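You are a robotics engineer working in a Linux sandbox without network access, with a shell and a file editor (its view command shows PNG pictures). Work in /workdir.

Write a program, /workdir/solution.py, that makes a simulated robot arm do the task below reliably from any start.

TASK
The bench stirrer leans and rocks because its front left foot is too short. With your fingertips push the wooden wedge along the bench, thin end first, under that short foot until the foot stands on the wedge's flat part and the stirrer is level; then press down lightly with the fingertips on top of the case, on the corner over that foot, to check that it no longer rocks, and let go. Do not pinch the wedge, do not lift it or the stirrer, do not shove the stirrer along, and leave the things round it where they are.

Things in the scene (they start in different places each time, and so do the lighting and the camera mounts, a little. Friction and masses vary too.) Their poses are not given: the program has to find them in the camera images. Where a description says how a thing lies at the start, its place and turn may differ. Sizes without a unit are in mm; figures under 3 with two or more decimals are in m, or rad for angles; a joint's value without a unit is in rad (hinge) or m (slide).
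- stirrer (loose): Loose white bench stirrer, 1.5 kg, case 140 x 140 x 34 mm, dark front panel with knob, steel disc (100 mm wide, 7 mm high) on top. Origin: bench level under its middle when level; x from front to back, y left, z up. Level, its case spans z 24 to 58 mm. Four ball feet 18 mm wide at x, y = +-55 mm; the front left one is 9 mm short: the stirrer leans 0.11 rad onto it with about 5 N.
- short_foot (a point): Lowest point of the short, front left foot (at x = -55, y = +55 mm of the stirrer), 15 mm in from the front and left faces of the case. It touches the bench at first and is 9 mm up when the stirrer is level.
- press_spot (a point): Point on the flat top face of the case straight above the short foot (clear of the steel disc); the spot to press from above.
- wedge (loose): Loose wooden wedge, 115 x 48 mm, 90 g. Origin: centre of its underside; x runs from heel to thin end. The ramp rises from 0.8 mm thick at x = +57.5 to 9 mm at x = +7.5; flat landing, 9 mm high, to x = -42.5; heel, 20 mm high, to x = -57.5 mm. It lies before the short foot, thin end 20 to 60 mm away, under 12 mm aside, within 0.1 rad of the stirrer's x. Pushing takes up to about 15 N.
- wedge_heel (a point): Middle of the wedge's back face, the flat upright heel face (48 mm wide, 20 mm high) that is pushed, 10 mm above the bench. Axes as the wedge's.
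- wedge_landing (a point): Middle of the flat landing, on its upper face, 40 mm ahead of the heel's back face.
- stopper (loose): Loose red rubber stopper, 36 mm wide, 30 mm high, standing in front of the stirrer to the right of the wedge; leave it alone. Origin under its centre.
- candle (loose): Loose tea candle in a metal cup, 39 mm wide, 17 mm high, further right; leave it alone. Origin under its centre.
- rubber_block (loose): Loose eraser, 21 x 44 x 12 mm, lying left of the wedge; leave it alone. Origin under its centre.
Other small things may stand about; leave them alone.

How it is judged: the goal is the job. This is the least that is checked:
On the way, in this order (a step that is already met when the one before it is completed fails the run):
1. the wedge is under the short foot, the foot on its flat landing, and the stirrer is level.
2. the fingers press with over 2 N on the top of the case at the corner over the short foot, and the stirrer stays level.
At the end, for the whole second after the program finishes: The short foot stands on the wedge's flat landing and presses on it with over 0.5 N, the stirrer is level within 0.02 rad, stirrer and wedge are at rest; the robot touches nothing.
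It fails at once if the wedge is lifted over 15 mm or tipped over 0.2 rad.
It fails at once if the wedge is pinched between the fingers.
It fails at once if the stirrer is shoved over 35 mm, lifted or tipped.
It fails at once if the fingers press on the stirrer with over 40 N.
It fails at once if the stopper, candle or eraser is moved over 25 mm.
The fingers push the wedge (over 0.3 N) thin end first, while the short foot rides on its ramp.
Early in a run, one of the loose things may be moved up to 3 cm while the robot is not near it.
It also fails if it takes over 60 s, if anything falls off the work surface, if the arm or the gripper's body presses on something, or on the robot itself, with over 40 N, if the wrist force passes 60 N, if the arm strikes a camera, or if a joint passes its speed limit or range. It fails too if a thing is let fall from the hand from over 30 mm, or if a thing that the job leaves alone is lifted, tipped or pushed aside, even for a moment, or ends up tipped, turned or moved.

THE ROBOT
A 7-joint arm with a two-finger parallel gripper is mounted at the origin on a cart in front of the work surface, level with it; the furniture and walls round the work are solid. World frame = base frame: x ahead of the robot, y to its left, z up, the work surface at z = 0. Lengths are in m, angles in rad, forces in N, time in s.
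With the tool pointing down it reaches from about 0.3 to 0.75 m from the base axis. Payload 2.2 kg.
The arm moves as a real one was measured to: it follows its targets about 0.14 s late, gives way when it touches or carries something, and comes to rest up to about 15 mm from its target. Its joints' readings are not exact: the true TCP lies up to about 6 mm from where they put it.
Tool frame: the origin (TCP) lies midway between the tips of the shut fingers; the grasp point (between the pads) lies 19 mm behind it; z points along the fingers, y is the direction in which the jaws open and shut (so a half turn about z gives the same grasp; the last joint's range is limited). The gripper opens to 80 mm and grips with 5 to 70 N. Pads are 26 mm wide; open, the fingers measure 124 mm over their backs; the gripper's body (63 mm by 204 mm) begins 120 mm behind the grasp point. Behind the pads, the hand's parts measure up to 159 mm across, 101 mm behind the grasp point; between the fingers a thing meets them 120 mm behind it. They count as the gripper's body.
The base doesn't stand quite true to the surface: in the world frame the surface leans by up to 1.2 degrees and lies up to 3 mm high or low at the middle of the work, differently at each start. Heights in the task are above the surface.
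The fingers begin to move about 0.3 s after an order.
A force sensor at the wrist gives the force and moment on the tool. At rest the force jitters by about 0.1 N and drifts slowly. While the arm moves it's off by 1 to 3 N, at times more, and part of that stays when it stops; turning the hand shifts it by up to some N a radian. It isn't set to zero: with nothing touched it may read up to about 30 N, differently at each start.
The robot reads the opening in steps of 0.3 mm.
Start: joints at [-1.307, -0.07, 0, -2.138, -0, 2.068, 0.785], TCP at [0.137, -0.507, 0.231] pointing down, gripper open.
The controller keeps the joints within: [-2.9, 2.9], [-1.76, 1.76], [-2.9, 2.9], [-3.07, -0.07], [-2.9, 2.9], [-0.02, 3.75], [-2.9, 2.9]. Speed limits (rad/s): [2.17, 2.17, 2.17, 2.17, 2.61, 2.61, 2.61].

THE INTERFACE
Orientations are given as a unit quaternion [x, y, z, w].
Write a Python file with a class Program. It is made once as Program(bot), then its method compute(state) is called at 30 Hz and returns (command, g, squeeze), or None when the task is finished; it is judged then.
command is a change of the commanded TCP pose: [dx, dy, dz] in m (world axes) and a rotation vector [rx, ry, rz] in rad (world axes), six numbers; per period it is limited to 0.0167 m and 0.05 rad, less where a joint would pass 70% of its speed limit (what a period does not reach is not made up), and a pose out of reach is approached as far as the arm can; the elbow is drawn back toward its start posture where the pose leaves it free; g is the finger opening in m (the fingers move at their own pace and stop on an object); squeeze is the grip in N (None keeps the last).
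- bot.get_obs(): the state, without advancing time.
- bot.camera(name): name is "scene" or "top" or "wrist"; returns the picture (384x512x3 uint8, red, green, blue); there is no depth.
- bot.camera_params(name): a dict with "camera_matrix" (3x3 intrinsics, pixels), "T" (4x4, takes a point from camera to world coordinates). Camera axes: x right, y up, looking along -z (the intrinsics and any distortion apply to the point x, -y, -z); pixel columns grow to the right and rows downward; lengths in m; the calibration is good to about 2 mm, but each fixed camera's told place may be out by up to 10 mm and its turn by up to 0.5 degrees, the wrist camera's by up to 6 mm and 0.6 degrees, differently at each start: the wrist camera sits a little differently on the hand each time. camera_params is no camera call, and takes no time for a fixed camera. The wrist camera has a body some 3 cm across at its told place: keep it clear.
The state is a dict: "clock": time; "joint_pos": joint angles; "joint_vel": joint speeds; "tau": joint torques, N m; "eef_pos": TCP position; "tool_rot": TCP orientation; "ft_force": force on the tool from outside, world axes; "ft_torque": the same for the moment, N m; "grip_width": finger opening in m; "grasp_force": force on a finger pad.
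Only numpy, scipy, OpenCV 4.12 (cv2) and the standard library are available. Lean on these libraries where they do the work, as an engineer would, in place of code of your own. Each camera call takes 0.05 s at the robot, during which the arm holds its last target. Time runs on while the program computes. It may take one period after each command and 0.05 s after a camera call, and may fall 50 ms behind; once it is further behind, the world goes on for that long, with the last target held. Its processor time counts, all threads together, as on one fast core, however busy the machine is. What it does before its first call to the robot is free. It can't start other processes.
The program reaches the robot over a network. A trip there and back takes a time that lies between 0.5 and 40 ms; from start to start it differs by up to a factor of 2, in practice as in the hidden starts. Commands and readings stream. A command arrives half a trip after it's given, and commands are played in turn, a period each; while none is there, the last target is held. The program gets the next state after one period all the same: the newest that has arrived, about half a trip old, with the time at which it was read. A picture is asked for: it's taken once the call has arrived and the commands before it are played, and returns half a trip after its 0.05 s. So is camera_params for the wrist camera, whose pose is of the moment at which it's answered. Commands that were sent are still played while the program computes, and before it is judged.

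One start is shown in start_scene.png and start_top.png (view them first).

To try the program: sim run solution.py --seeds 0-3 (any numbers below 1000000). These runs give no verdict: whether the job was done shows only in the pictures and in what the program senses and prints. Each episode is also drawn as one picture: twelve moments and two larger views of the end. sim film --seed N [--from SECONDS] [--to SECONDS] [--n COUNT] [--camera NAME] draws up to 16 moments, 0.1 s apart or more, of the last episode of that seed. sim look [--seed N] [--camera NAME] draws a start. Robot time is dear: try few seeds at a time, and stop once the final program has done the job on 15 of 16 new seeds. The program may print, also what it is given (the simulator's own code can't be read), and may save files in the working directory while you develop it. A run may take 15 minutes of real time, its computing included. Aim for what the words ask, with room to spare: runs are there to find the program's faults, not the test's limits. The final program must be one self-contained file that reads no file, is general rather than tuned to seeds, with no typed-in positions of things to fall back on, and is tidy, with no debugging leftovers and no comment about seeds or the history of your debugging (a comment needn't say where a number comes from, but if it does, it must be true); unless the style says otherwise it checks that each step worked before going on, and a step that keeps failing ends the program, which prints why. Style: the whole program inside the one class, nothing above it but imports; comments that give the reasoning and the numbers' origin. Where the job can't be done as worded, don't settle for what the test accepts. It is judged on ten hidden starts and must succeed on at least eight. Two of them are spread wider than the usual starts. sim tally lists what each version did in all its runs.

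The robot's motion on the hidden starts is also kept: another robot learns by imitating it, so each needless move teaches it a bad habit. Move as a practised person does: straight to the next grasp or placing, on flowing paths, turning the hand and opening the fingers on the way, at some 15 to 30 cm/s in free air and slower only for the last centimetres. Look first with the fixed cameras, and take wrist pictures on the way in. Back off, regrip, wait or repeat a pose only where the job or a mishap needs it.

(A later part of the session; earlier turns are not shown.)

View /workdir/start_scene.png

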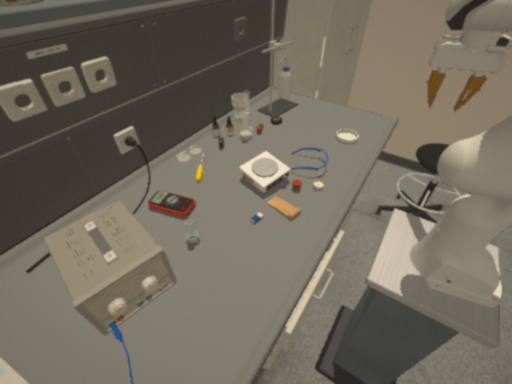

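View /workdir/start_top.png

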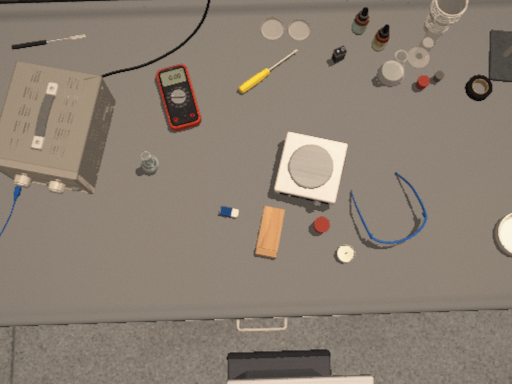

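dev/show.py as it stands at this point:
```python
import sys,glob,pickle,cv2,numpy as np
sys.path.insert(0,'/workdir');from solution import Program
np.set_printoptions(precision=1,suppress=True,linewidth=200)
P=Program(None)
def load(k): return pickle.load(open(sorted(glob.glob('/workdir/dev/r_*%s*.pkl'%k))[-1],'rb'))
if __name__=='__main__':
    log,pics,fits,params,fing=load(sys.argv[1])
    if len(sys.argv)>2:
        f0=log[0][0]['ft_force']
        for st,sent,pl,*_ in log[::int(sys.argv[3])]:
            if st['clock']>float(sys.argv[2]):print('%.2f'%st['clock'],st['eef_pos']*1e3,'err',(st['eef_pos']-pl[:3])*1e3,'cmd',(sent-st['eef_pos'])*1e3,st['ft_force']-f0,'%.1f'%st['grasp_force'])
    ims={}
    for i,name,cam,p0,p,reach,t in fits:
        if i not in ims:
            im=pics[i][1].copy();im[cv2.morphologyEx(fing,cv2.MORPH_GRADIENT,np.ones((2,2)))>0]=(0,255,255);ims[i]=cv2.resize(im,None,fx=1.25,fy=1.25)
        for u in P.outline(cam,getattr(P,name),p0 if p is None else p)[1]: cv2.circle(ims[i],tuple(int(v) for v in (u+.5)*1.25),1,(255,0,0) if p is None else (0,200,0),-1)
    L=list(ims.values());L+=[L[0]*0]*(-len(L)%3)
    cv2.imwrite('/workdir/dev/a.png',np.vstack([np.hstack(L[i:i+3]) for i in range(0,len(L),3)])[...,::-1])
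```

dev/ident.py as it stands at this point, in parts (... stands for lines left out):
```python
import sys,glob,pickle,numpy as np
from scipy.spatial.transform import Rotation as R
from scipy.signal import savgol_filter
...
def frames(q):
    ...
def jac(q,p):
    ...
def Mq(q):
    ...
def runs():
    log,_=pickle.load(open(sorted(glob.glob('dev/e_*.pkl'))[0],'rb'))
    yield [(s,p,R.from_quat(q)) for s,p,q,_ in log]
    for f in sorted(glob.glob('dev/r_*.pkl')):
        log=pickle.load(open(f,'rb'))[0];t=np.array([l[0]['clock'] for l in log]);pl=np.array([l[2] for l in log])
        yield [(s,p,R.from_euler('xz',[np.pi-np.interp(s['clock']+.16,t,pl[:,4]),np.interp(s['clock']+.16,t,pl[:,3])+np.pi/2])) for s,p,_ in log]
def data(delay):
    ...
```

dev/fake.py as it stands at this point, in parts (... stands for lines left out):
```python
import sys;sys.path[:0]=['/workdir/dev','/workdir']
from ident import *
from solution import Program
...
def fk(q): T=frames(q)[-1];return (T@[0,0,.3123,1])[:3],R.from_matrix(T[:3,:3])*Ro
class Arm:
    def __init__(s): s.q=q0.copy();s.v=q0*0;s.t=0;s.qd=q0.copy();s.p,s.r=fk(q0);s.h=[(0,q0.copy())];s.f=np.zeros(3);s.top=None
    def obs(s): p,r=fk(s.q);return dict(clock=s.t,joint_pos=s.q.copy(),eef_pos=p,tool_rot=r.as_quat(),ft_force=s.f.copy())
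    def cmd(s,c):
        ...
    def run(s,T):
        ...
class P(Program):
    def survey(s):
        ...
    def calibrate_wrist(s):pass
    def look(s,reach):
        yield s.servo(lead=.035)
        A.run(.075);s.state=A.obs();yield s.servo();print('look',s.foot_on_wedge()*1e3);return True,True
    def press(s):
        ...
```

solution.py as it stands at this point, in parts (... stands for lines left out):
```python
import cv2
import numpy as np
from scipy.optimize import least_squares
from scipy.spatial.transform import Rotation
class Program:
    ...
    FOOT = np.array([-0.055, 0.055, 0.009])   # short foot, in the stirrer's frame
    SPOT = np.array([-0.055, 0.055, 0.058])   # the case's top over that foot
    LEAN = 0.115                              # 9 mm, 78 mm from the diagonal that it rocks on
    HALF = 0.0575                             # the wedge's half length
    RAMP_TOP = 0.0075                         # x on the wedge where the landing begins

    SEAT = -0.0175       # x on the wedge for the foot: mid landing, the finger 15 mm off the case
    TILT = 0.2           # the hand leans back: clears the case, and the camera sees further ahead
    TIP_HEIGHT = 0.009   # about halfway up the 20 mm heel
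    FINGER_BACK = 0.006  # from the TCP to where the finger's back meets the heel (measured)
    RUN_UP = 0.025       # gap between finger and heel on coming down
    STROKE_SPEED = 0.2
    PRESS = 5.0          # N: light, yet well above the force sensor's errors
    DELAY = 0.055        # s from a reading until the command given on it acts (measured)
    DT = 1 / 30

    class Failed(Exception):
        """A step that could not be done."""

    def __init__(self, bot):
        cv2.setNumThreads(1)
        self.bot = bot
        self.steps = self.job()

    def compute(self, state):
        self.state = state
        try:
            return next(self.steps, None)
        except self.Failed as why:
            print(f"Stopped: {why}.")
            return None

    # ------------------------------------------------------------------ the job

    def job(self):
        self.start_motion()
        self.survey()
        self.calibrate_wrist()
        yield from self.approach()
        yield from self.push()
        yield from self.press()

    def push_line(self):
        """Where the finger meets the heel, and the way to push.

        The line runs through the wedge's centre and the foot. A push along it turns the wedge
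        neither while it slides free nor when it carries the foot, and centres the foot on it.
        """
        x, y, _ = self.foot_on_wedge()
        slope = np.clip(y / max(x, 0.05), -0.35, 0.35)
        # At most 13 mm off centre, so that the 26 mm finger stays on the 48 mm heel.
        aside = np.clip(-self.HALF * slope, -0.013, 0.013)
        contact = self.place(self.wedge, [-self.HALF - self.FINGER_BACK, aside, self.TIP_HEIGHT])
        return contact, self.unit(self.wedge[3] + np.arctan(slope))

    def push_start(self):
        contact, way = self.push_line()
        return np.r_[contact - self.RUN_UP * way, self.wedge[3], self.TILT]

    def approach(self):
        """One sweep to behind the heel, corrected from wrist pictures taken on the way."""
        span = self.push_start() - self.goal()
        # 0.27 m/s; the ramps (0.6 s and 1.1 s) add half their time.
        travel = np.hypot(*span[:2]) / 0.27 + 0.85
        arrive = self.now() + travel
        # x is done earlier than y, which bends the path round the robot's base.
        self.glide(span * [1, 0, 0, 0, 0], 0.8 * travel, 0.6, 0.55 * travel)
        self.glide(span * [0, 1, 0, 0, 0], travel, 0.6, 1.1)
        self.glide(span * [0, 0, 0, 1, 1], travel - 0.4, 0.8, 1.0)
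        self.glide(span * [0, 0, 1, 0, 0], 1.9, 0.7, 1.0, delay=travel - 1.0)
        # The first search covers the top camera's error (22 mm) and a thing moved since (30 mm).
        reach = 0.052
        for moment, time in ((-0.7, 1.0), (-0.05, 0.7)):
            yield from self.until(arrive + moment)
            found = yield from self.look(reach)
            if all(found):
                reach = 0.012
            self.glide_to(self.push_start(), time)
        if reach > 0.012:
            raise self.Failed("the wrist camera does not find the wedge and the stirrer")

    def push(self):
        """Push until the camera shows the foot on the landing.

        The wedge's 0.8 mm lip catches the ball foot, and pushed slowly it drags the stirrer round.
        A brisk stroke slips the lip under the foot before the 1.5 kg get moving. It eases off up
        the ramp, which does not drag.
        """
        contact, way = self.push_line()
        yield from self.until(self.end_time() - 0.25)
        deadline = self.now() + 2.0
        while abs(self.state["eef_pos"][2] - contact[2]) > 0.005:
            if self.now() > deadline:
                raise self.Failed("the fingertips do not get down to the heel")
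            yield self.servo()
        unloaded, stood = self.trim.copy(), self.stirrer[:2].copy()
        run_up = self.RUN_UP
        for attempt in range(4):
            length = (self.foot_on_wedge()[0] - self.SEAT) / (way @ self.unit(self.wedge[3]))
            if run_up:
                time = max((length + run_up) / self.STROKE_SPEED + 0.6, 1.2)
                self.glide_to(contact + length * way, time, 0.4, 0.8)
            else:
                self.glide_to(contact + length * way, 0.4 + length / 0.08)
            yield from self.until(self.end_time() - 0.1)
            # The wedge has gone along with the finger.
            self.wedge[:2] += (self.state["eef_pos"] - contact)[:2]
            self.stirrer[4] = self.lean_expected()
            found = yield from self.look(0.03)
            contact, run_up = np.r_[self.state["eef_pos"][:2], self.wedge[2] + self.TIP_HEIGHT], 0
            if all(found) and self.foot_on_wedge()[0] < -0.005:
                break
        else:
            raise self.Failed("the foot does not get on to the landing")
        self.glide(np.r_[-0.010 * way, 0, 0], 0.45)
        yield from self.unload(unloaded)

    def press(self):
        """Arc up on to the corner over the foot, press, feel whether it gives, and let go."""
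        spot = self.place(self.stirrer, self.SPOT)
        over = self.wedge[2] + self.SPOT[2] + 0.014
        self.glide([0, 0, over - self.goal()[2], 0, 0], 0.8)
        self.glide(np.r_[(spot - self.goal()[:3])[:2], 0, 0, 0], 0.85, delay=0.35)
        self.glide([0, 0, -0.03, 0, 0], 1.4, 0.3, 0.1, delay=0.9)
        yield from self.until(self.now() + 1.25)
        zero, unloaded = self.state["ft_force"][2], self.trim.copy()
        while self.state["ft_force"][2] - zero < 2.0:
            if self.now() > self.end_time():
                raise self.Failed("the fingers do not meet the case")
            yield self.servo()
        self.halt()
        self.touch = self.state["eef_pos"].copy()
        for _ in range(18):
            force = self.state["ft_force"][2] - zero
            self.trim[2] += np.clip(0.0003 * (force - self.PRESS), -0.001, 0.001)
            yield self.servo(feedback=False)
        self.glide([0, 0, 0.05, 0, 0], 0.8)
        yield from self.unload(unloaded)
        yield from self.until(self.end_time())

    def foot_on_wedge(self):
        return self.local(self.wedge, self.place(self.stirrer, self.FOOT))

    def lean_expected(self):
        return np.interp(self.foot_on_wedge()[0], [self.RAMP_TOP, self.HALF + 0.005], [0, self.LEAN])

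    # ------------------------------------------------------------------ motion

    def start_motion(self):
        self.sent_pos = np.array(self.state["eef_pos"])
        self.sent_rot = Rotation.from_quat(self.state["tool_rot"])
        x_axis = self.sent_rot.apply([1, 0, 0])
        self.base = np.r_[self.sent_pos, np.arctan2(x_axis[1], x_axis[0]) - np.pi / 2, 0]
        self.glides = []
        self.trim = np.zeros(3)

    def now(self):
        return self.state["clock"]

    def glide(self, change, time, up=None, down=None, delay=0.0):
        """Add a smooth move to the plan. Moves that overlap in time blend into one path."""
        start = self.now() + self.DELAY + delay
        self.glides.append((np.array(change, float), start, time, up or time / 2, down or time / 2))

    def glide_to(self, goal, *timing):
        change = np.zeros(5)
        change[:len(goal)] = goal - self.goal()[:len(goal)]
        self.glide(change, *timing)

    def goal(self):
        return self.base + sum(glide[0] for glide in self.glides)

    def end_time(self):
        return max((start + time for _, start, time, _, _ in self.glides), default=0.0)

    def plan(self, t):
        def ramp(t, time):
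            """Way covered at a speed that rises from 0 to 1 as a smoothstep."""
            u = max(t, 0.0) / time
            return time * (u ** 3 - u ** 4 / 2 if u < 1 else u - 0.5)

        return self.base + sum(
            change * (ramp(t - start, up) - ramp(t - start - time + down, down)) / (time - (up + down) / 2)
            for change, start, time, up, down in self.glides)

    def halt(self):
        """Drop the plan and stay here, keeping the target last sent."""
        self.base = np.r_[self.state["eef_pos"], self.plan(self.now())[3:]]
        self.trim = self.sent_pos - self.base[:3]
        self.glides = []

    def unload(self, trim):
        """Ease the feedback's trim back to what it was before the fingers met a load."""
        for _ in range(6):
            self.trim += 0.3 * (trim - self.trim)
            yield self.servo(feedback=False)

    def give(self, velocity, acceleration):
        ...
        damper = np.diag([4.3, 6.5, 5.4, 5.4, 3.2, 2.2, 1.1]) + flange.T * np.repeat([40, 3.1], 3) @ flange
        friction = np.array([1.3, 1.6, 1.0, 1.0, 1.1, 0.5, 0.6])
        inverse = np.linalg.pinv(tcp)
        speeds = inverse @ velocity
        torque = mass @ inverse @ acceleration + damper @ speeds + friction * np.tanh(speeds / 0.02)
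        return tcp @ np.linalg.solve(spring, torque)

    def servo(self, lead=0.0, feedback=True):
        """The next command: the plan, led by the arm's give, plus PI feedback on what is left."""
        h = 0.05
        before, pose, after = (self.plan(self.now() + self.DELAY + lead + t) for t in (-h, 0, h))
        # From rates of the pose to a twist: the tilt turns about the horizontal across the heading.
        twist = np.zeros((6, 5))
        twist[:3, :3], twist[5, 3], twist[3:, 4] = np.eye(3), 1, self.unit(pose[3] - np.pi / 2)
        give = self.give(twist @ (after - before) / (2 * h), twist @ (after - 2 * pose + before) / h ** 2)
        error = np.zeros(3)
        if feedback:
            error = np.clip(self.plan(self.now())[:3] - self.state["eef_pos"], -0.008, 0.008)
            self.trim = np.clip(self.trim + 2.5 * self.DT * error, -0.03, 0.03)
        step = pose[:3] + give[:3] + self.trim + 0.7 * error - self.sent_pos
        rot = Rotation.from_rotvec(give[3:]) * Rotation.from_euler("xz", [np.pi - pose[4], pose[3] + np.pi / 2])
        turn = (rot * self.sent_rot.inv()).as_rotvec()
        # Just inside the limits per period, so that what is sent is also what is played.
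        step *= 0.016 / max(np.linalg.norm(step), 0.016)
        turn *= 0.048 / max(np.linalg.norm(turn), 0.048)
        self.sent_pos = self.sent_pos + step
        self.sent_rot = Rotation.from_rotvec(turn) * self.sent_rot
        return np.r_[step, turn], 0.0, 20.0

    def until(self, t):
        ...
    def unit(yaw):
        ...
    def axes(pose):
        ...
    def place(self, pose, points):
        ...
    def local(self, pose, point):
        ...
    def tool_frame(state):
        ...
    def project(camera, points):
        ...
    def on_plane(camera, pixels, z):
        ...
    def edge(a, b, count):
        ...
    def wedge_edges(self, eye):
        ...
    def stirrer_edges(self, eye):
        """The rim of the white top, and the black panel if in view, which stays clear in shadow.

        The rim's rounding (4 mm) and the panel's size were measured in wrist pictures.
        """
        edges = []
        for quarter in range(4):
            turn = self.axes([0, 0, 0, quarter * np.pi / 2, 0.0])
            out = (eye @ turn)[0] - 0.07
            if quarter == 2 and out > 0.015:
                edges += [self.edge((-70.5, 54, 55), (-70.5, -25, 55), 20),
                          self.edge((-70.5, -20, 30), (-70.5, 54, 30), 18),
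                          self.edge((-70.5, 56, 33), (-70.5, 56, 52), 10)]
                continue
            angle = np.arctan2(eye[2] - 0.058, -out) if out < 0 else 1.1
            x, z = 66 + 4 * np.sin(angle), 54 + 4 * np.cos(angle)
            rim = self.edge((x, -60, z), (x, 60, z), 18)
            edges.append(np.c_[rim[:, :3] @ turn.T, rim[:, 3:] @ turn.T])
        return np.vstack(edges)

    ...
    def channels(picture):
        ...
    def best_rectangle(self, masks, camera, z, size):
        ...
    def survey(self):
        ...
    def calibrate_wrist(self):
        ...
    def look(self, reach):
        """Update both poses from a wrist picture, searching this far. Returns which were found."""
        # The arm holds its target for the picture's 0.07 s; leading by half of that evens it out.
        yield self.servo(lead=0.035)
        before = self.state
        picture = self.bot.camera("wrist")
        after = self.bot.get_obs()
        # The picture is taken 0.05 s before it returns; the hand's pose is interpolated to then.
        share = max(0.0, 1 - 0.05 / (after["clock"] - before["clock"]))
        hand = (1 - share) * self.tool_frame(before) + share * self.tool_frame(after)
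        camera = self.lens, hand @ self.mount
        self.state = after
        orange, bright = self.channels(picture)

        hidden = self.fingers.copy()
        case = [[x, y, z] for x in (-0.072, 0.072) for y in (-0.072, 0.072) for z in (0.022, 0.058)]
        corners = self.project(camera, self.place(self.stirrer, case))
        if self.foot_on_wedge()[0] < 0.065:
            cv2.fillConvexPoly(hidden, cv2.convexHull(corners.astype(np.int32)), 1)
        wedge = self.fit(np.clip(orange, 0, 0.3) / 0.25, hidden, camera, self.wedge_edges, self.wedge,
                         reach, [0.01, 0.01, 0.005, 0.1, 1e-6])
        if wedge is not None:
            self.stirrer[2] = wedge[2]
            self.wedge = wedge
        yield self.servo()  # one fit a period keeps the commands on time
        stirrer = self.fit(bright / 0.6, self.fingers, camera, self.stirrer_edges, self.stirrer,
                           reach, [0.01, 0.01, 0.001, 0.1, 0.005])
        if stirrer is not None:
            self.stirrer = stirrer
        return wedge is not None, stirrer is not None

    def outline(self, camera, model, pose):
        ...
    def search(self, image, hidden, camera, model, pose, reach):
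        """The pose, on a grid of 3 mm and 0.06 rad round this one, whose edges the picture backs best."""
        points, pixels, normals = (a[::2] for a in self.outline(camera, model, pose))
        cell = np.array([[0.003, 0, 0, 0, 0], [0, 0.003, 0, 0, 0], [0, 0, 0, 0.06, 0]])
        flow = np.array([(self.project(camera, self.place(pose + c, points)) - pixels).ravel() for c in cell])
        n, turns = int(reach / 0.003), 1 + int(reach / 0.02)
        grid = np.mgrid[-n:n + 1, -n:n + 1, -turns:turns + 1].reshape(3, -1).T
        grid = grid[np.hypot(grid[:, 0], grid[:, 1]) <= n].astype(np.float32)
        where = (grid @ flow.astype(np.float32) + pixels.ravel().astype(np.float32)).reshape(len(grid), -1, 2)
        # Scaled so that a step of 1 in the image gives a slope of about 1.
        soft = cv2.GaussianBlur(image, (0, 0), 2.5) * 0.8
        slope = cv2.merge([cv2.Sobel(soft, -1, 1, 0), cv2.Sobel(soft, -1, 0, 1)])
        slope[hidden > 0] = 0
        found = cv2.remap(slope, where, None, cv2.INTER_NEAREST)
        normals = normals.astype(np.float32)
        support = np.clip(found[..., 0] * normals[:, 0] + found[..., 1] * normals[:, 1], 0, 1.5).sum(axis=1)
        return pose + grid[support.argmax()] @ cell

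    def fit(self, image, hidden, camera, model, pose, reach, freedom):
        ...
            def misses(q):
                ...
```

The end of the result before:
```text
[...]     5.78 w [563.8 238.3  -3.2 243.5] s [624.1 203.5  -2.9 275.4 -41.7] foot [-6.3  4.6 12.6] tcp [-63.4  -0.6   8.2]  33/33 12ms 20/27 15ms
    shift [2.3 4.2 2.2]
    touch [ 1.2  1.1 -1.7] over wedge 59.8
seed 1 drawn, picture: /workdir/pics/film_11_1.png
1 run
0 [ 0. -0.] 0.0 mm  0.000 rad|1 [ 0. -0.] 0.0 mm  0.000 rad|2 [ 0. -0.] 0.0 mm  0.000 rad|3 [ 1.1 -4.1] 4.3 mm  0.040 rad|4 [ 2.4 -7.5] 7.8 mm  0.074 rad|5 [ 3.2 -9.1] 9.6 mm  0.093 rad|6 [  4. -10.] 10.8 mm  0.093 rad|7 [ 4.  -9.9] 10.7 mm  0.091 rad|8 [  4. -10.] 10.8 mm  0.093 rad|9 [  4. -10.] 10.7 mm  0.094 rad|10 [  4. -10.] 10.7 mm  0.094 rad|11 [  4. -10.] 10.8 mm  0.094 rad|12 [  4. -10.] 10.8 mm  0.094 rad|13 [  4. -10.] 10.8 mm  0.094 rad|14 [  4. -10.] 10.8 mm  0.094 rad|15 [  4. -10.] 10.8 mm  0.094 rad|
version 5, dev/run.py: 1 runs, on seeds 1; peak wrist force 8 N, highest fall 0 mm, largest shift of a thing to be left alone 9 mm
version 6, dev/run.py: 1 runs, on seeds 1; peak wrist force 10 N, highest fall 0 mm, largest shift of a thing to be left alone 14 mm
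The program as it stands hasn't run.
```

```bash
cd /workdir; t(){ echo "s.STROKE_SPEED=$1" > dev/opts.py; echo "# $1 $2" >> dev/run.py; sim run dev/run.py --seeds $2 | grep -E "^seed.*:.*s\)|foot|Stop" | grep -v top; echo "== v=$1 $(sim tally | tail -2 | head -1)"; }; t 0.11 0; t 0.07 0; t 0.07 1; t 0.07 2; t 0.07 3;  echo > dev/opts.py
```

```text
seed 0: ran (11.25 s)
    3.51 w [ 557.8  205.2    2.7 -246.7] s [ 674.   106.1   -1.8 -292.7  103.5] foot [84.1 -9.8 -3.6] tcp [-75.2 -16.3 208.8]  84/84 16ms 102/102 13ms
    4.15 w [ 560.8  202.1    2.9 -247.2] s [ 674.9  104.3    2.4 -297.7  107.6] foot [82.1 -8.8  0.1] tcp [-89.4  13.4  81.8]  77/77 12ms 53/53 9ms
    6.62 w [ 653.9  169.3    2.3 -193.8] s [ 687.6  109.     2.6 -217.1   -2.5] foot [-9.   3.6  9.5] tcp [-62.4   5.2   9. ]  34/34 12ms 17/23 15ms
== v=0.11 version 7, dev/run.py: 1 runs, on seeds 0; peak wrist force 6 N, highest fall 0 mm, largest shift of a thing to be left alone 10 mm
seed 0: ran (11.92 s)
    3.51 w [ 557.8  205.2    2.7 -246.7] s [ 674.   106.1   -1.8 -292.7  103.5] foot [84.1 -9.8 -3.6] tcp [-75.2 -16.3 208.8]  84/84 16ms 102/102 17ms
    4.15 w [ 560.8  202.1    2.9 -247.2] s [ 674.9  104.3    2.4 -297.7  107.6] foot [82.1 -8.8  0.1] tcp [-89.4  13.4  81.8]  77/77 12ms 53/53 9ms
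    7.29 w [ 654.1  170.2    2.2 -223.1] s [ 679.8   99.4    2.5 -372.4   -4.5] foot [-5.4 -0.9  9.7] tcp [-62.5   5.    9.9]  35/35 12ms 23/23 15ms
== v=0.07 version 8, dev/run.py: 1 runs, on seeds 0; peak wrist force 6 N, highest fall 0 mm, largest shift of a thing to be left alone 13 mm
seed 1: ran (10.29 s)
    3.18 w [445.8 206.2   1.  250.2] s [612.  197.7  -3.3 270.6  72.5] foot [102.5   4.8  -1. ] tcp [-99.6 -18.8 211.4]  84/84 16ms 80/80 20ms
    3.83 w [448.5 204.4  -1.4 251.5] s [611.2 197.8  -1.8 283.   75.6] foot [99.   6.6  2.7] tcp [-91.2   2.5  87.1]  84/84 16ms 56/56 13ms
    7.22 w [558.8 238.2  -2.9 256.5] s [621.8 193.6  -2.9 179.2 -33.3] foot [-0.8 -0.3 11.6] tcp [-62.7  -0.7   9.7]  34/34 16ms 27/27 15ms
    7.93 w [575.7 242.9  -3.3 250. ] s [621.8 193.6  -3.3 179.2   0. ] foot [-18.5  -0.4   9. ] tcp [-62.5  -0.7  10. ]  37/37 12ms LOST 0/0 6ms
    8.45 w [576.2 243.1  -3.3 248.9] s [621.8 193.6  -3.3 179.2   0. ] foot [-19.1  -0.5   9. ] tcp [-62.8  -0.7   9.8]  36/36 16ms LOST 0/0 6ms
    8.97 w [576.6 243.1  -3.4 246.9] s [621.8 193.6  -3.4 179.2   0. ] foot [-19.4  -0.5   9. ] tcp [-62.9  -0.6   9.8]  36/36 12ms LOST 0/0 6ms
== v=0.07 version 9, dev/run.py: 1 runs, on seeds 1; peak wrist force 9 N, highest fall 0 mm, largest shift of a thing to be left alone 14 mm
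seed 2: ran (11.73 s)
    3.10 w [ 590.3   58.6    0.3 -345.6] s [ 719.6  -36.9   -5.3 -255.8  117.6] foot [93.9  4.2 -5.8] tcp [-75.2 -24.8 212.6]  84/84 16ms 101/102 17ms
    3.75 w [ 590.9   57.3   -1.2 -347.4] s [ 721.6  -41.8   -7.  -274.3  138.1] foot [97.4  2.5 -7.6] tcp [-87.9  -0.7  83.9]  84/84 12ms 58/58 9ms
    7.07 w [ 698.3   22.    -1.  -331. ] s [ 721.   -39.7   -1.1 -332.7   -1.4] foot [-13.4   4.1   9. ] tcp [-62.   -1.3   8.9]  33/33 12ms 24/24 12ms
== v=0.07 version 10, dev/run.py: 1 runs, on seeds 2; peak wrist force 8 N, highest fall 0 mm, largest shift of a thing to be left alone 12 mm
seed 3: ran (11.55 s)
    2.61 w [477.6  21.5  -1.2 -32.7] s [649.2 -27.8  -6.7  30.3 119.3] foot [114.4   8.1  -5.8] tcp [-86.7 -43.1 213.3]  84/84 16ms 77/77 16ms
    3.25 w [479.   22.4  -2.4 -28.4] s [650.9 -26.6  -5.3  30.  130.4] foot [114.8   7.9  -4.1] tcp [-89.3  -7.2  87.6]  84/84 12ms 51/51 10ms
    6.86 w [608.5  26.9  -1.3 -32.3] s [657.8 -17.2  -1.1 101.4  -0.6] foot [-11.1   4.6   9.2] tcp [-61.9  -3.7   8.2]  34/34 12ms 18/25 15ms
== v=0.07 version 11, dev/run.py: 1 runs, on seeds 3; peak wrist force 11 N, highest fall 0 mm, largest shift of a thing to be left alone 11 mm
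```

```bash
cd /workdir; python3 - <<'E'
s=open('/workdir/solution.py').read()
a=s.index('    def compute(');b=s.index('    def foot_on_wedge(')
s=s[:a]+'''    def compute(self, state):
        self.state = state
        return next(self.steps, None)

    # ------------------------------------------------------------------ the job

    def job(self):
        self.start_motion()
        try:
            self.survey()
            self.calibrate_wrist()
            yield from self.approach()
            if self.askew:
                yield from self.line_up()
            yield from self.push()
            yield from self.press()
        except self.Failed as why:
            print(f"Stopped: {why}.")
            yield from self.withdraw()

    def push_line(self):
        """Where the finger meets the heel, the way to push, and how far aside the foot meets the lip.

        The line runs through the wedge's middle and the foot. A push along it turns the wedge
        neither while it slides free nor when it carries the foot, and centres the foot on it.
        """
        x, y, _ = self.foot_on_wedge()
        slope = np.clip(y / max(x, self.HALF), -0.3, 0.3)
        # At most 13 mm off centre, so that the 26 mm finger stays on the 48 mm heel.
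        aside = np.clip(-self.HALF * slope, -0.013, 0.013)
        contact = self.place(self.wedge, [-self.HALF - self.FINGER_BACK, aside, self.TIP_HEIGHT])
        return contact, self.unit(self.wedge[3] + np.arctan(slope)), abs(y - slope * (x - self.HALF))

    def behind_heel(self):
        contact, way, _ = self.push_line()
        return np.r_[contact - self.RUN_UP * way, self.wedge[3], self.TILT]

    def over_landing(self):
        """Just ahead of the wedge's centre of mass, which its profile puts at x = -17 mm."""
        return np.r_[self.place(self.wedge, [-0.012, 0, 0.009 + self.HOVER]), self.wedge[3], self.TILT]

    def approach(self):
        """One sweep to the wedge, corrected from two wrist pictures taken on the way down."""
        span = self.behind_heel() - self.goal()
        # 0.26 m/s; the ramps (0.6 s and 1.1 s) add half their time.
        travel = np.hypot(*span[:2]) / 0.26 + 0.85
        arrive = self.now() + travel
        # x is done earlier than y, which bends the path round the robot's base.
        self.glide(span * [1, 0, 0, 0, 0], 0.8 * travel, 0.6, 0.55 * travel)
        self.glide(span * [0, 1, 0, 0, 0], travel, 0.6, 1.1)
        self.glide(span * [0, 0, 0, 1, 1], travel - 0.4, 0.8, 1.0)
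        self.glide(span * [0, 0, 1, 0, 0], 1.9, 0.7, 1.0, delay=travel - 1.0)
        # The searches cover a thing that has been moved (30 mm) and the top camera's error (22 mm).
        located = False
        for moment, time in ((-0.7, 1.0), (-0.05, 0.7)):
            yield from self.until(arrive + moment)
            located |= yield from self.look(0.036 if located else 0.052)
            self.askew = self.askew or self.push_line()[2] > self.LIP_ASIDE
            self.glide_to(self.over_landing() if self.askew else self.behind_heel(), time)
        if not located:
            raise self.Failed("the wrist camera does not find the wedge and the stirrer")

    def line_up(self):
        """For a wedge that would miss the foot: slide it sideways under the fingertips."""
        for force in (self.PRESS, 2 * self.PRESS):
            yield from self.touch(force, self.end_time() - 0.3 - self.now(), 0.1)
            aside = self.foot_on_wedge()[1] * self.unit(self.wedge[3] + np.pi / 2)
            self.glide(np.r_[aside, 0, 0], 0.5 + np.linalg.norm(aside) / 0.06)
            while self.now() < self.end_time():
                yield self.bear_down(force)
            self.wedge[:3] += aside
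            self.glide([0, 0, 0.05, 0, 0], 0.8)
            yield from self.unload()
            self.glide_to(self.behind_heel()[:2], 1.0, delay=0.1)
            yield from self.until(self.now() + 0.45)
            found = yield from self.look(0.036)
            if found and self.push_line()[2] < self.LIP_ASIDE:
                self.glide_to(self.behind_heel(), 0.9, delay=0.1)
                return
            self.glide_to(self.over_landing(), 1.1)
        raise self.Failed("the wedge cannot be lined up with the foot")

    def push(self):
        """One stroke, its length corrected on the way, until the camera shows the foot on the landing."""
        contact, way, _ = self.push_line()
        yield from self.until(self.end_time() - 0.25)
        deadline = self.now() + 2.0
        while abs(self.state["eef_pos"][2] - contact[2]) > 0.005:
            if self.now() > deadline:
                raise self.Failed("the fingertips do not get down to the heel")
            yield self.servo()
        self.free_trim, self.free_force = self.trim.copy(), self.state["ft_force"]
        stood = self.stirrer[:2].copy()

        def still_to_go():
            """From the planned end to where the finger has to be for the foot to be seated."""
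            axis = self.unit(self.wedge[3])
            to_foot = (self.place(self.stirrer, self.FOOT) - self.goal()[:3]) @ axis
            return (to_foot - (self.FINGER_BACK + self.HALF + self.SEAT)) / (way @ axis)

        length = still_to_go()
        self.glide(np.r_[length * way, 0, 0], length / self.STROKE_SPEED + 0.5, 0.3, 0.7)
        # The first picture is taken with the foot halfway up the ramp, the others at rest.
        for early in (0.7, 0.1, 0.1, 0.1):
            yield from self.until(self.end_time() - early)
            # The search starts from the wedge lying against the finger.
            behind = self.local(self.wedge, self.state["eef_pos"])[0] + self.HALF + self.FINGER_BACK
            self.wedge[:3] += behind * way
            self.stirrer[4] = self.lean_expected()
            found = yield from self.look(0.024)
            x, y, _ = self.foot_on_wedge()
            # The case's 35 mm of allowed shift would be nearly used up.
            if np.linalg.norm(self.stirrer[:2] - stood) > 0.03:
                raise self.Failed("the stirrer slides along with the wedge")
            # Seated: at least 10 mm past the top of the ramp and 5 mm in from the sides.
            if found and early < 0.7 and x < self.RAMP_TOP - 0.01 and abs(y) < 0.019:
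                self.glide(np.r_[-0.010 * way, 0, 0], 0.45)
                yield from self.unload()
                return
            length = max(still_to_go(), -0.008)
            self.glide(np.r_[length * way, 0, 0], 0.5 + max(length - 0.015, 0) / 0.08)
        raise self.Failed("the foot is not seen on the landing")

    def press(self):
        """Arc up on to the corner over the foot, press, feel whether it gives, and let go."""
        spot = self.place(self.stirrer, self.SPOT)
        level = self.wedge[2] + self.SPOT[2]
        self.glide([0, 0, level + self.HOVER - self.goal()[2], 0, 0], 0.8)
        self.glide_to(spot[:2], 0.85, delay=0.35)
        height = yield from self.touch(self.PRESS, 0.9, 0.45)
        sunk = height - self.state["eef_pos"][2]
        # Leaning, this corner is 9 mm lower. The fingertips' height is good to about 2 mm.
        if abs(height - level) > 0.005 or sunk > 0.002:
            raise self.Failed(f"the corner is {1000 * (height - level):+.0f} mm off level "
                              f"and gives {1000 * sunk:.0f} mm")
        self.glide([0, 0, 0.05, 0, 0], 0.8)
        yield from self.unload()
        yield from self.until(self.end_time())

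    def touch(self, force, delay, hold):
        """Sink at 25 mm/s until the fingertips meet something, and bear on it. Returns its height."""
        self.glide([0, 0, -0.03, 0, 0], 1.4, 0.3, 0.1, delay=delay)
        # The force is zeroed once the hand moves slowly, about 9 mm above the surface.
        yield from self.until(self.now() + delay + 0.35)
        self.free_trim, self.free_force = self.trim.copy(), self.state["ft_force"]
        while self.load()[2] < 2.0 and self.now() < self.end_time():
            yield self.servo()
        self.halt()
        heights, deadline = [], self.now() + hold + 1.0
        while len(heights) < hold / self.DT:
            if self.now() > deadline:
                raise self.Failed("the fingertips meet nothing to press on")
            if self.load()[2] > 0.7 * force:
                heights.append(self.state["eef_pos"][2])
            yield self.bear_down(force)
        return heights[0]

    def withdraw(self):
        """After a failure, get the fingers clear: back off the heel, then up."""
        if self.glides or self.state["eef_pos"][2] < 0.1:
            self.halt()
            self.force_limit = np.inf
            self.glide(np.r_[-0.010 * self.unit(self.base[3]), 0, 0], 0.45)
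            self.glide([0, 0, 0.06, 0, 0], 0.9, delay=0.2)
            yield from self.unload()
            yield from self.until(self.end_time())

'''+s[b:]
s=s.replace('''    STROKE_SPEED = 0.2
''','''    HOVER = 0.014        # height over a surface from which the fingertips sink slowly
    LIP_ASIDE = 0.016    # the foot must meet the lip this near its middle: 8 mm inside its corner
    # The wedge's 0.8 mm lip catches the ball foot. A slow push drags the stirrer round by it and a
    # hard one knocks it on; of 0.03 to 0.3 m/s, it moved least at 0.11 to 0.15.
    STROKE_SPEED = 0.13
''')
s=s.replace("        self.steps = self.job()","        self.askew = False\n        self.steps = self.job()")
s=s.replace('''        self.trim = np.zeros(3)
''','''        self.trim = np.zeros(3)
        # Trim and force reading with nothing touched.
        self.free_trim, self.free_force = np.zeros(3), self.state["ft_force"]
        self.force_limit = 30.0   # twice what the push may take
''')
s=s.replace('''    def glide_to(self, goal, *timing):''','''    def glide_to(self, goal, time, delay=0.0):''').replace("self.glide(change, *timing)","self.glide(change, time, delay=delay)")
a=s.index('    def unload(');b=s.index('    def give(')
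s=s[:a]+'''    def load(self):
        return np.subtract(self.state["ft_force"], self.free_force)

    def bear_down(self, force):
        """The next command while the height is governed by force (0.3 mm per N and period)."""
        self.trim[2] += np.clip(0.0003 * (self.load()[2] - force), -0.001, 0.001)
        return self.servo(feedback=(1, 1, 0) if self.glides else 0)

    def unload(self):
        """Ease the feedback's trim back to what it was before the fingers met a load."""
        for _ in range(6):
            self.trim += 0.3 * (self.free_trim - self.trim)
            yield self.servo(feedback=0)

'''+s[b:]
s=s.replace("feedback=True):","feedback=1):").replace('''        h = 0.05
''','''        if np.linalg.norm(self.load()) > self.force_limit:
            raise self.Failed("the fingers meet too much resistance")
        h = 0.05
''')
s=s.replace('''        error = np.zeros(3)
        if feedback:
            error = np.clip(self.plan(self.now())[:3] - self.state["eef_pos"], -0.008, 0.008)
            self.trim = np.clip(self.trim + 2.5 * self.DT * error, -0.03, 0.03)
''','''        error = np.clip(self.plan(self.now())[:3] - self.state["eef_pos"], -0.008, 0.008) * feedback
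        self.trim = np.clip(self.trim + 2.5 * self.DT * error, -0.04, 0.04)
''')
s=s.replace('''        edges = []
        for quarter in range(4):''','''        edges = []
        if self.foot_on_wedge()[0] < 0.045:
            # The corner's lower edges stand out against the wedge when the finger hides the panel.
            edges += [self.edge((-15, 69, 25), (-64, 69, 25), 16), self.edge((-69, 64, 25), (-69, 58, 25), 6)]
        for quarter in range(4):''')
s=s.replace('''Returns which were found."""''','''Returns whether both were found."""''')
s=s.replace('''        wedge = self.fit(np.clip(orange, 0, 0.3) / 0.25, hidden, camera, self.wedge_edges, self.wedge,
                         reach, [0.01, 0.01, 0.005, 0.1, 1e-6])''','''        wood = np.clip(orange / 0.25, 0, 1.2)
        wedge = self.fit(wood, hidden, camera, self.wedge_edges, self.wedge,
                         reach, [0.01, 0.01, 0.005, 0.1, 1e-6])''')
s=s.replace('''        stirrer = self.fit(bright / 0.6, self.fingers, camera, self.stirrer_edges, self.stirrer,
                           reach, [0.01, 0.01, 0.001, 0.1, 0.005])''','''        # Wood is made darker than the case, lit or not, but not as dark as the panel.
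        share = np.clip(2 * wood - 0.8, 0, 1)
        white = (1 - share) * bright / 0.6 - 1.5 * share
        stirrer = self.fit(white, self.fingers, camera, self.stirrer_edges, self.stirrer,
                           reach, [0.01, 0.01, 0.001, 0.1, 0.002])''')
s=s.replace("return wedge is not None, stirrer is not None","return wedge is not None and stirrer is not None")
s=s.replace("        return pose + grid[support.argmax()] @ cell","        return pose + grid[(support - 0.15 * np.linalg.norm(grid, axis=1)).argmax()] @ cell")
open('/workdir/solution.py','w').write(s)
E
cat > dev/replay.py <<'E'
import sys;sys.path.insert(0,'dev')
from show import *
import os
out=[]
for f in sorted(glob.glob('dev/r_*.pkl'))[int(sys.argv[1]):]:
    log,pics,fits,params,fing=pickle.load(open(f,'rb'));print(f)
    for (i,_,cam,w0,w1,reach,t),(_,_,_,s0,s1,_,_) in zip(fits[::2],fits[1::2]):
        P.wedge=(w1 if w1 is not None else w0).copy();P.stirrer=s0.copy()
        if P.foot_on_wedge()[0]>.05 and len(sys.argv)<3: continue
        o,b=P.channels(pics[i][1]);wood=np.clip(o/.25,0,1.2);sh=np.clip(2*wood-.8,0,1);white=(1-sh)*b/.6-1.5*sh;P.quality=0
        r=P.fit(white,fing,cam,P.stirrer_edges,s0,.024,[.01,.01,.001,.1,.002])
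        if r is not None:P.stirrer=r
        print('  ',None if s1 is None else s1*1e3,'->',None if r is None else r*1e3,P.quality,P.foot_on_wedge()*1e3)
        im=cv2.resize(pics[i][1],None,fx=2,fy=2)
        for u in P.outline(cam,P.stirrer_edges,P.stirrer)[1]: cv2.circle(im,tuple(int(v) for v in (u+.5)*2),1,(255,0,0) if r is None else (0,255,0),-1)
        out.append(im[340:700,460:940])
out=out[:20];out+=[out[0]*0]*(-len(out)%4)
cv2.imwrite('dev/a.png',np.vstack([np.hstack(out[i:i+4]) for i in range(0,len(out),4)])[...,::-1])
E
python3 dev/replay.py 1; sed -i 's/return True,True/return True/' dev/fake.py; OMP_NUM_THREADS=1 python3 dev/fake.py .39,0,0,0 3 | awk 'NR%3==0 || /look|Stop|\[-1.3/'
```

View /workdir/dev/a.png

```text
dev/r_1799219645_406061.pkl
   [621.9 193.8  -3.  182.5 -30.7] -> [629.7 189.3 -10.4 189.8   0.9] (np.int64(43), np.int64(49)) [ 1.2 -6.2  1.9]
   [623.7 192.   -3.1 175.5  -3. ] -> [628.8 189.4  -9.8 190.4   0.4] (np.int64(41), np.int64(46)) [-9.3 -6.1  2.5]
dev/r_1799219645_569238.pkl
   [ 681.5  100.     2.  -365.6   -3.5] -> [ 683.8   96.2    2.1 -362.7   31.5] (np.int64(42), np.int64(45)) [-4.4 -1.8  6.6]
dev/r_1799219645_716506.pkl
   [ 722.6  -40.4   -1.4 -353.7   -1.5] -> [ 726.2  -46.4  -12.  -342.4    1.7] (np.int64(47), np.int64(49)) [-7.4  3.3 -1.9]
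dev/r_1799219645_852548.pkl
   [655.5 -23.7  -1.3  17.9   0.1] -> [658.  -32.2 -11.6 -22.3   1.8] (np.int64(37), np.int64(47)) [-5.3 -1.1 -1.4]
dev/r_1799219761_296721.pkl
   [617.3 194.5  -2.7 227.3 -30.8] -> [624.1 190.5  -8.8 236.3   0.3] (np.int64(42), np.int64(47)) [-3.4 -6.9  3.3]
dev/r_1799219776_678778.pkl
   [624.1 203.5  -2.9 275.4 -41.7] -> [630.2 189.4 -10.2 181.1   0.6] (np.int64(44), np.int64(50)) [ 1.2 -5.1  1.9]
dev/r_1799219830_563907.pkl
   [ 687.6  109.     2.6 -217.1   -2.5] -> [ 682.1   97.9    2.3 -328.6   36.2] (np.int64(42), np.int64(45)) [-5.8 -2.5  6.2]
dev/r_1799219843_275970.pkl
   [ 679.8   99.4    2.5 -372.4   -4.5] -> [ 683.6   93.9   -5.  -363.6    1.5] (np.int64(42), np.int64(45)) [-1.1 -5.7  1.7]
dev/r_1799219855_239020.pkl
   [621.8 193.6  -2.9 179.2 -33.3] -> [630.4 188.9 -11.1 188.4   1.5] (np.int64(45), np.int64(50)) [ 5.6 -7.2  0.7]
   None -> [630.  187.7 -14.2 187.7   0.6] (np.int64(40), np.int64(44)) [-12.5  -8.6  -1.9]
   None -> [630.2 187.7 -14.4 188.4   0.7] (np.int64(40), np.int64(44)) [-12.9  -8.8  -2.1]
   None -> [629.6 188.1 -13.  186.4   0.4] (np.int64(40), np.int64(44)) [-13.7  -8.1  -0.6]
dev/r_1799219869_889069.pkl
   [ 721.   -39.7   -1.1 -332.7   -1.4] -> [ 724.3  -46.4  -12.4 -323.8    1.3] (np.int64(47), np.int64(48)) [-8.6 -1.6 -2.6]
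dev/r_1799219882_417077.pkl
   [657.8 -17.2  -1.1 101.4  -0.6] -> [653.9 -29.4  -2.3 -21.2   0.5] (np.int64(35), np.int64(45)) [-8.5 -0.5  7.9]
look [89.6  0.4  0. ]
look [89.6  0.4  0. ]
3.02 [-88.4   1.6  81.7] err [0.1 2.  0.6] v 184 [ 0.2 -0.6 -5.2] 0.0
3.32 [-89.5   1.8  32.7] err [-1.   2.1 -0.2] v 131 [ 0.9 -0.3 -1.4] 0.0
3.62 [-88.9  -1.7   9.1] err [-0.4 -1.3 -2.3] v 23 [ 0.5  0.3 -0.3] 0.0
3.92 [-77.7  -1.9   7.4] err [-1.7 -1.6 -1.6] v 118 [3.7 1.2 0.5] 0.0
4.22 [-37.5   0.7   8.2] err [-0.3  0.8 -0.8] v 136 [ 4.2 -0.2  0. ] 0.0
4.52 [1.3 0.8 7.7] err [-0.5  0.7 -1.3] v 128 [ 6.8 -0.5  0.5] 0.0
look [25.  -0.1  6.2]
4.79 [32.1  3.   8.4] err [ 0.3  2.8 -0.6] v 74 [0.9 0.3 0.2] 0.0
5.09 [44.8  1.6  8.4] err [ 1.3  1.4 -0.6] v 2 [-1.5 -0.4  1.3] 0.0
look [-18.4  -0.4   9. ]
5.37 [44.9  1.   8.4] err [ 1.2  0.8 -0.6] v 9 [-2.4 -0.3  0.8] 0.0
5.57 [39.8  0.8  6.8] err [ 1.9  0.6 -2.3] v 55 [-0.7 -0.6  4.5] 0.0
5.87 [34.2 -5.7 29.9] err [ 0.4 -5.9 -2.1] v 174 [ 4.4 -1.2  2.3] 0.0
6.17 [43.9  1.5 69.1] err [-2.2  1.4  0.1] v 118 [ 5.1 -0.2  0.2] 0.0
6.47 [82.   1.6 71.5] err [ 0.5  1.6 -0.4] v 83 [ 0.1  0.2 -0.3] 0.0
6.77 [91.8  0.4 66.6] err [ 1.8  0.4 -0.6] v 13 [-0.3 -0.  -1.1] 0.0
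7.07 [92.   0.7 60.2] err [2.  0.7 0.6] v 33 [-0.  -0.1 -0.7] 0.0
7.37 [94.   0.6 57.8] err [ 2.  -0.3  0.3] v 3 [ 0.   0.  -0.2] 4.2
7.67 [94.9  0.3 57.8] err [ 2.9 -0.6  0.3] v 3 [ 0.  0. -0.] 5.1
7.97 [93.7 -0.1 58.8] err [ 1.6 -0.9 -2.1] v 52 [0.7 0.6 5. ] 0.0
8.27 [92.3 -0.9 91.3] err [ 0.3 -1.7 -0.7] v 124 [-0.2  0.2  0.2] 0.0
8.57 [ 92.6  -0.5 108.5] err [ 0.5 -1.4  1. ] v 3 [ 0.4  0.  -0.2] 0.0
[-1.3 -1.  -0.  -3.2 -0.   2.1 -0.9] [ 0.   0.1  0.2 -2.1  0.2  3.2  0.8]
```

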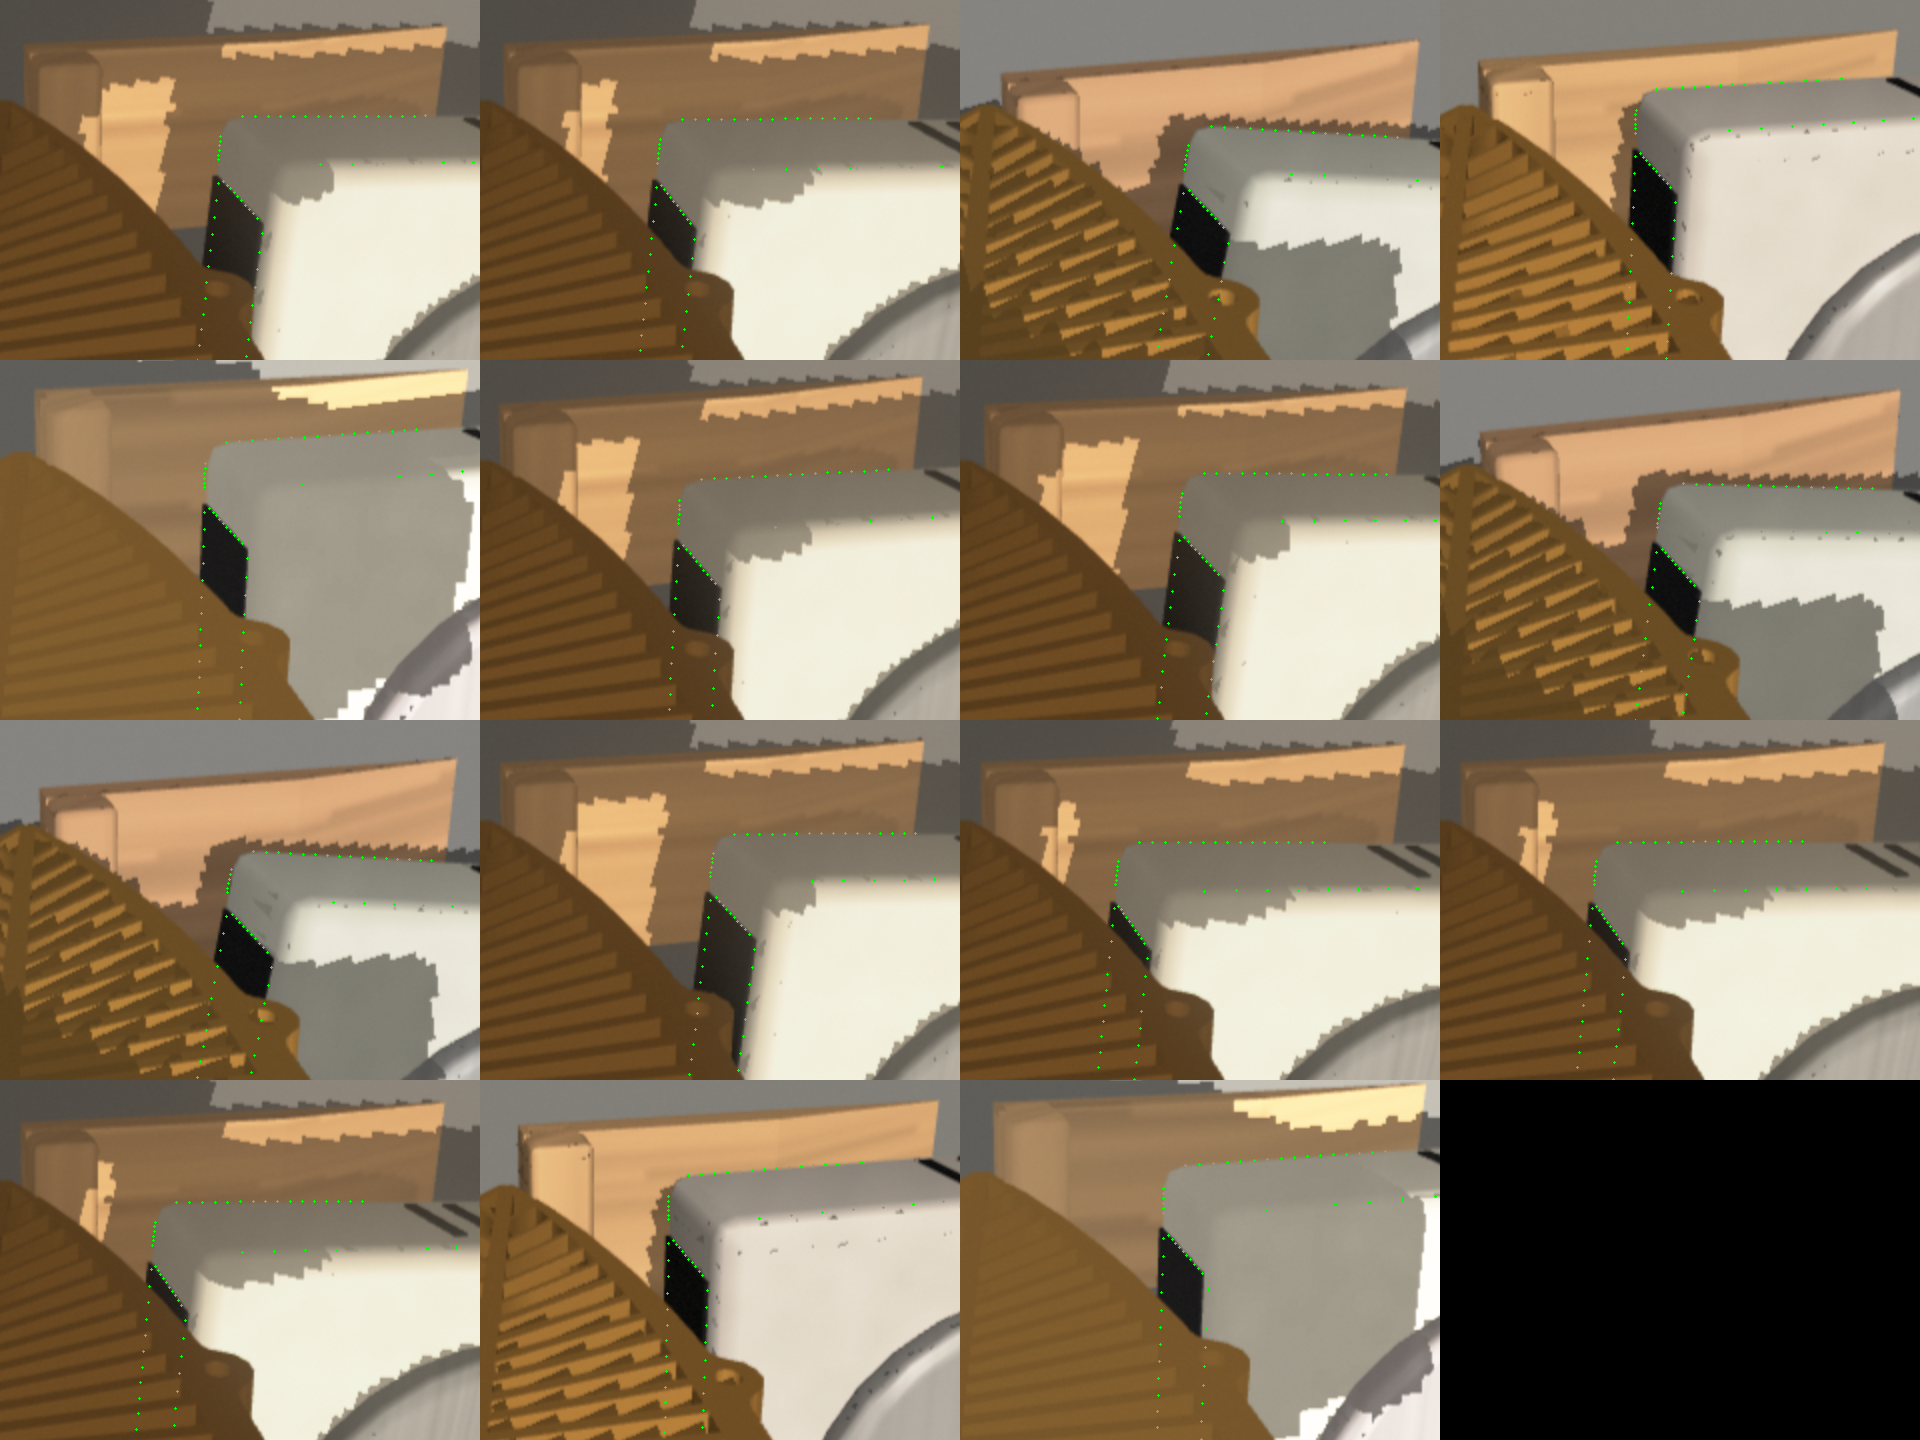

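```bash
cd /workdir; cat > dev/bundle.py <<'E'
import sys;sys.path.insert(0,'dev')
from show import *
from scipy.optimize import least_squares
from scipy.spatial.transform import Rotation as R
np.set_printoptions(precision=2)
g0=np.array([70.5,56,30,55,69,25,69,4,1.1,70])
def model(g,eye,near):
    e=P.edge;E=[];G=[]
    if near: E+=[e((-15,g[4],g[5]),(-64,g[4],g[5]),16),e((-g[6],64,g[5]),(-g[6],58,g[5]),6)];G+=['lb']*16+['fb']*6
    for q in range(4):
        turn=P.axes([0,0,0,q*np.pi/2,0.]);out=(eye@turn)[0]-.07
        if q==2 and out>.015:
            E+=[e((-g[0],54,g[3]),(-g[0],-25,g[3]),20),e((-g[0],-20,g[2]),(-g[0],54,g[2]),18),e((-g[0],g[1],33),(-g[0],g[1],52),10)];G+=['pt']*20+['pb']*18+['pl']*10;continue
        a=np.arctan2(eye[2]-.058,-out) if out<0 else g[8]
        x,z=g[9]-g[7]+g[7]*np.sin(a),58-g[7]+g[7]*np.cos(a);r=e((x,-60,z),(x,60,z),18);E.append(np.c_[r[:,:3]@turn.T,r[:,3:]@turn.T]);G+=['r%d%s'%(q,'s' if out>0 else '')]*18
    return np.vstack(E),np.array(G)
D=[];seen=set()
for f in sorted(glob.glob('dev/r_*.pkl'))[1:]:
    log,pics,fits,params,fing=pickle.load(open(f,'rb'));run=round(params['top']['T'][0,3],5)
    for (i,_,cam,w0,w1,reach,t),(_,_,_,s0,s1,_,_) in zip(fits[::2],fits[1::2]):
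        key=(run,round(t,2))
        if w1 is None or key in seen: continue
        seen.add(key);P.wedge=w1.copy();P.stirrer=s0.copy();near=P.foot_on_wedge()[0]<.045
        o,b=P.channels(pics[i][1]);wood=np.clip(o/.25,0,1.2);sh=np.clip(2*wood-.8,0,1);white=(1-sh)*b/.6-1.5*sh
        r=P.fit(white,fing,cam,lambda eye:model(g0,eye,near)[0],s0,reach,[.01,.01,.003,.1,.02])
        if r is None: continue
        eye=P.local(r,cam[1][:3,3]);pts,px,n=P.outline(cam,lambda e:model(g0,eye,near)[0],r)
        st=np.arange(-4,4.1,.5);wh=(px[:,None]+st[:,None]*n[:,None]).astype(np.float32)
        ok=~cv2.remap(fing,wh,None,0,borderValue=1).any(1);pr=cv2.remap(white,wh,None,1);ri=np.maximum(pr[:,4:]-pr[:,:-4],0);st=st[2:-2]
        w=ri**2*(abs(st-st[ri.argmax(1),None])<=1.5);tg=px+(w@st/(w.sum(1)+1e-9))[:,None]*n;ok&=ri.max(1)>.12
        P.stirrer=r;D.append((run,cam,eye,near,ok,tg,n,w1,r,P.lean_expected()))
runs=sorted({d[0] for d in D});print(len(D),len(runs))
def res(x,det=False):
    g=x[:10];tl=x[10:10+2*len(runs)].reshape(-1,2);ps=x[10+2*len(runs):].reshape(-1,4);out=[];Gs=[]
    for (run,cam,eye,near,ok,tg,n,w,r,lean),p in zip(D,ps):
        E,G=model(g,eye,near);X=P.place(np.r_[r[:2]+p[:2]/1e3,w[2]+p[3]/1e3,r[3]+p[2]/100,lean],E[ok,:3])
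        X=R.from_rotvec(np.r_[tl[runs.index(run)]/100,0]).apply(X-w[:3])+w[:3]
        e=((P.project(cam,X)-tg[ok])*n[ok]).sum(1);out.append(e/np.sqrt(1+(e/1.5)**2));Gs.append(G[ok])
    if det:return np.hstack(out),np.hstack(Gs)
    return np.r_[np.hstack(out),tl.ravel()*2,ps[:,3]*1.5,(g-g0)*[.3,.3,.3,.3,.3,.3,.3,.5,1,2]]
s=least_squares(res,np.r_[g0,np.zeros(2*len(runs)+4*len(D))],max_nfev=25)
print(s.x[:10],s.x[10:10+2*len(runs)],s.x[10+2*len(runs):].reshape(-1,4)[:,3])
e,G=res(s.x,True)
for k in np.unique(G):print(k,(G==k).sum(),e[G==k].mean().round(2),e[G==k].std().round(2))
E
OMP_NUM_THREADS=1 python3 dev/bundle.py
```

```text
23 4
[70.19 55.44 28.53 53.65 68.33 26.64 68.88  5.28  1.25 69.11] [ 0.04 -0.59  0.44 -0.32  0.36  0.41 -0.54  1.11] [ 0.2   0.67  0.06  0.08 -0.02 -0.02  0.11 -0.41 -0.48 -0.11 -0.28 -0.08 -0.12  0.11  0.11  0.09  0.06  0.1   0.    0.03  0.04 -0.18 -0.09]
fb 90 0.0 0.16
lb 240 -0.0 0.13
pb 184 -0.02 0.36
pl 227 0.0 0.17
pt 190 -0.01 0.3
r0 36 -0.01 0.26
r1 15 -0.13 0.2
r1s 176 -0.1 0.47
r3 79 -0.03 0.27
```

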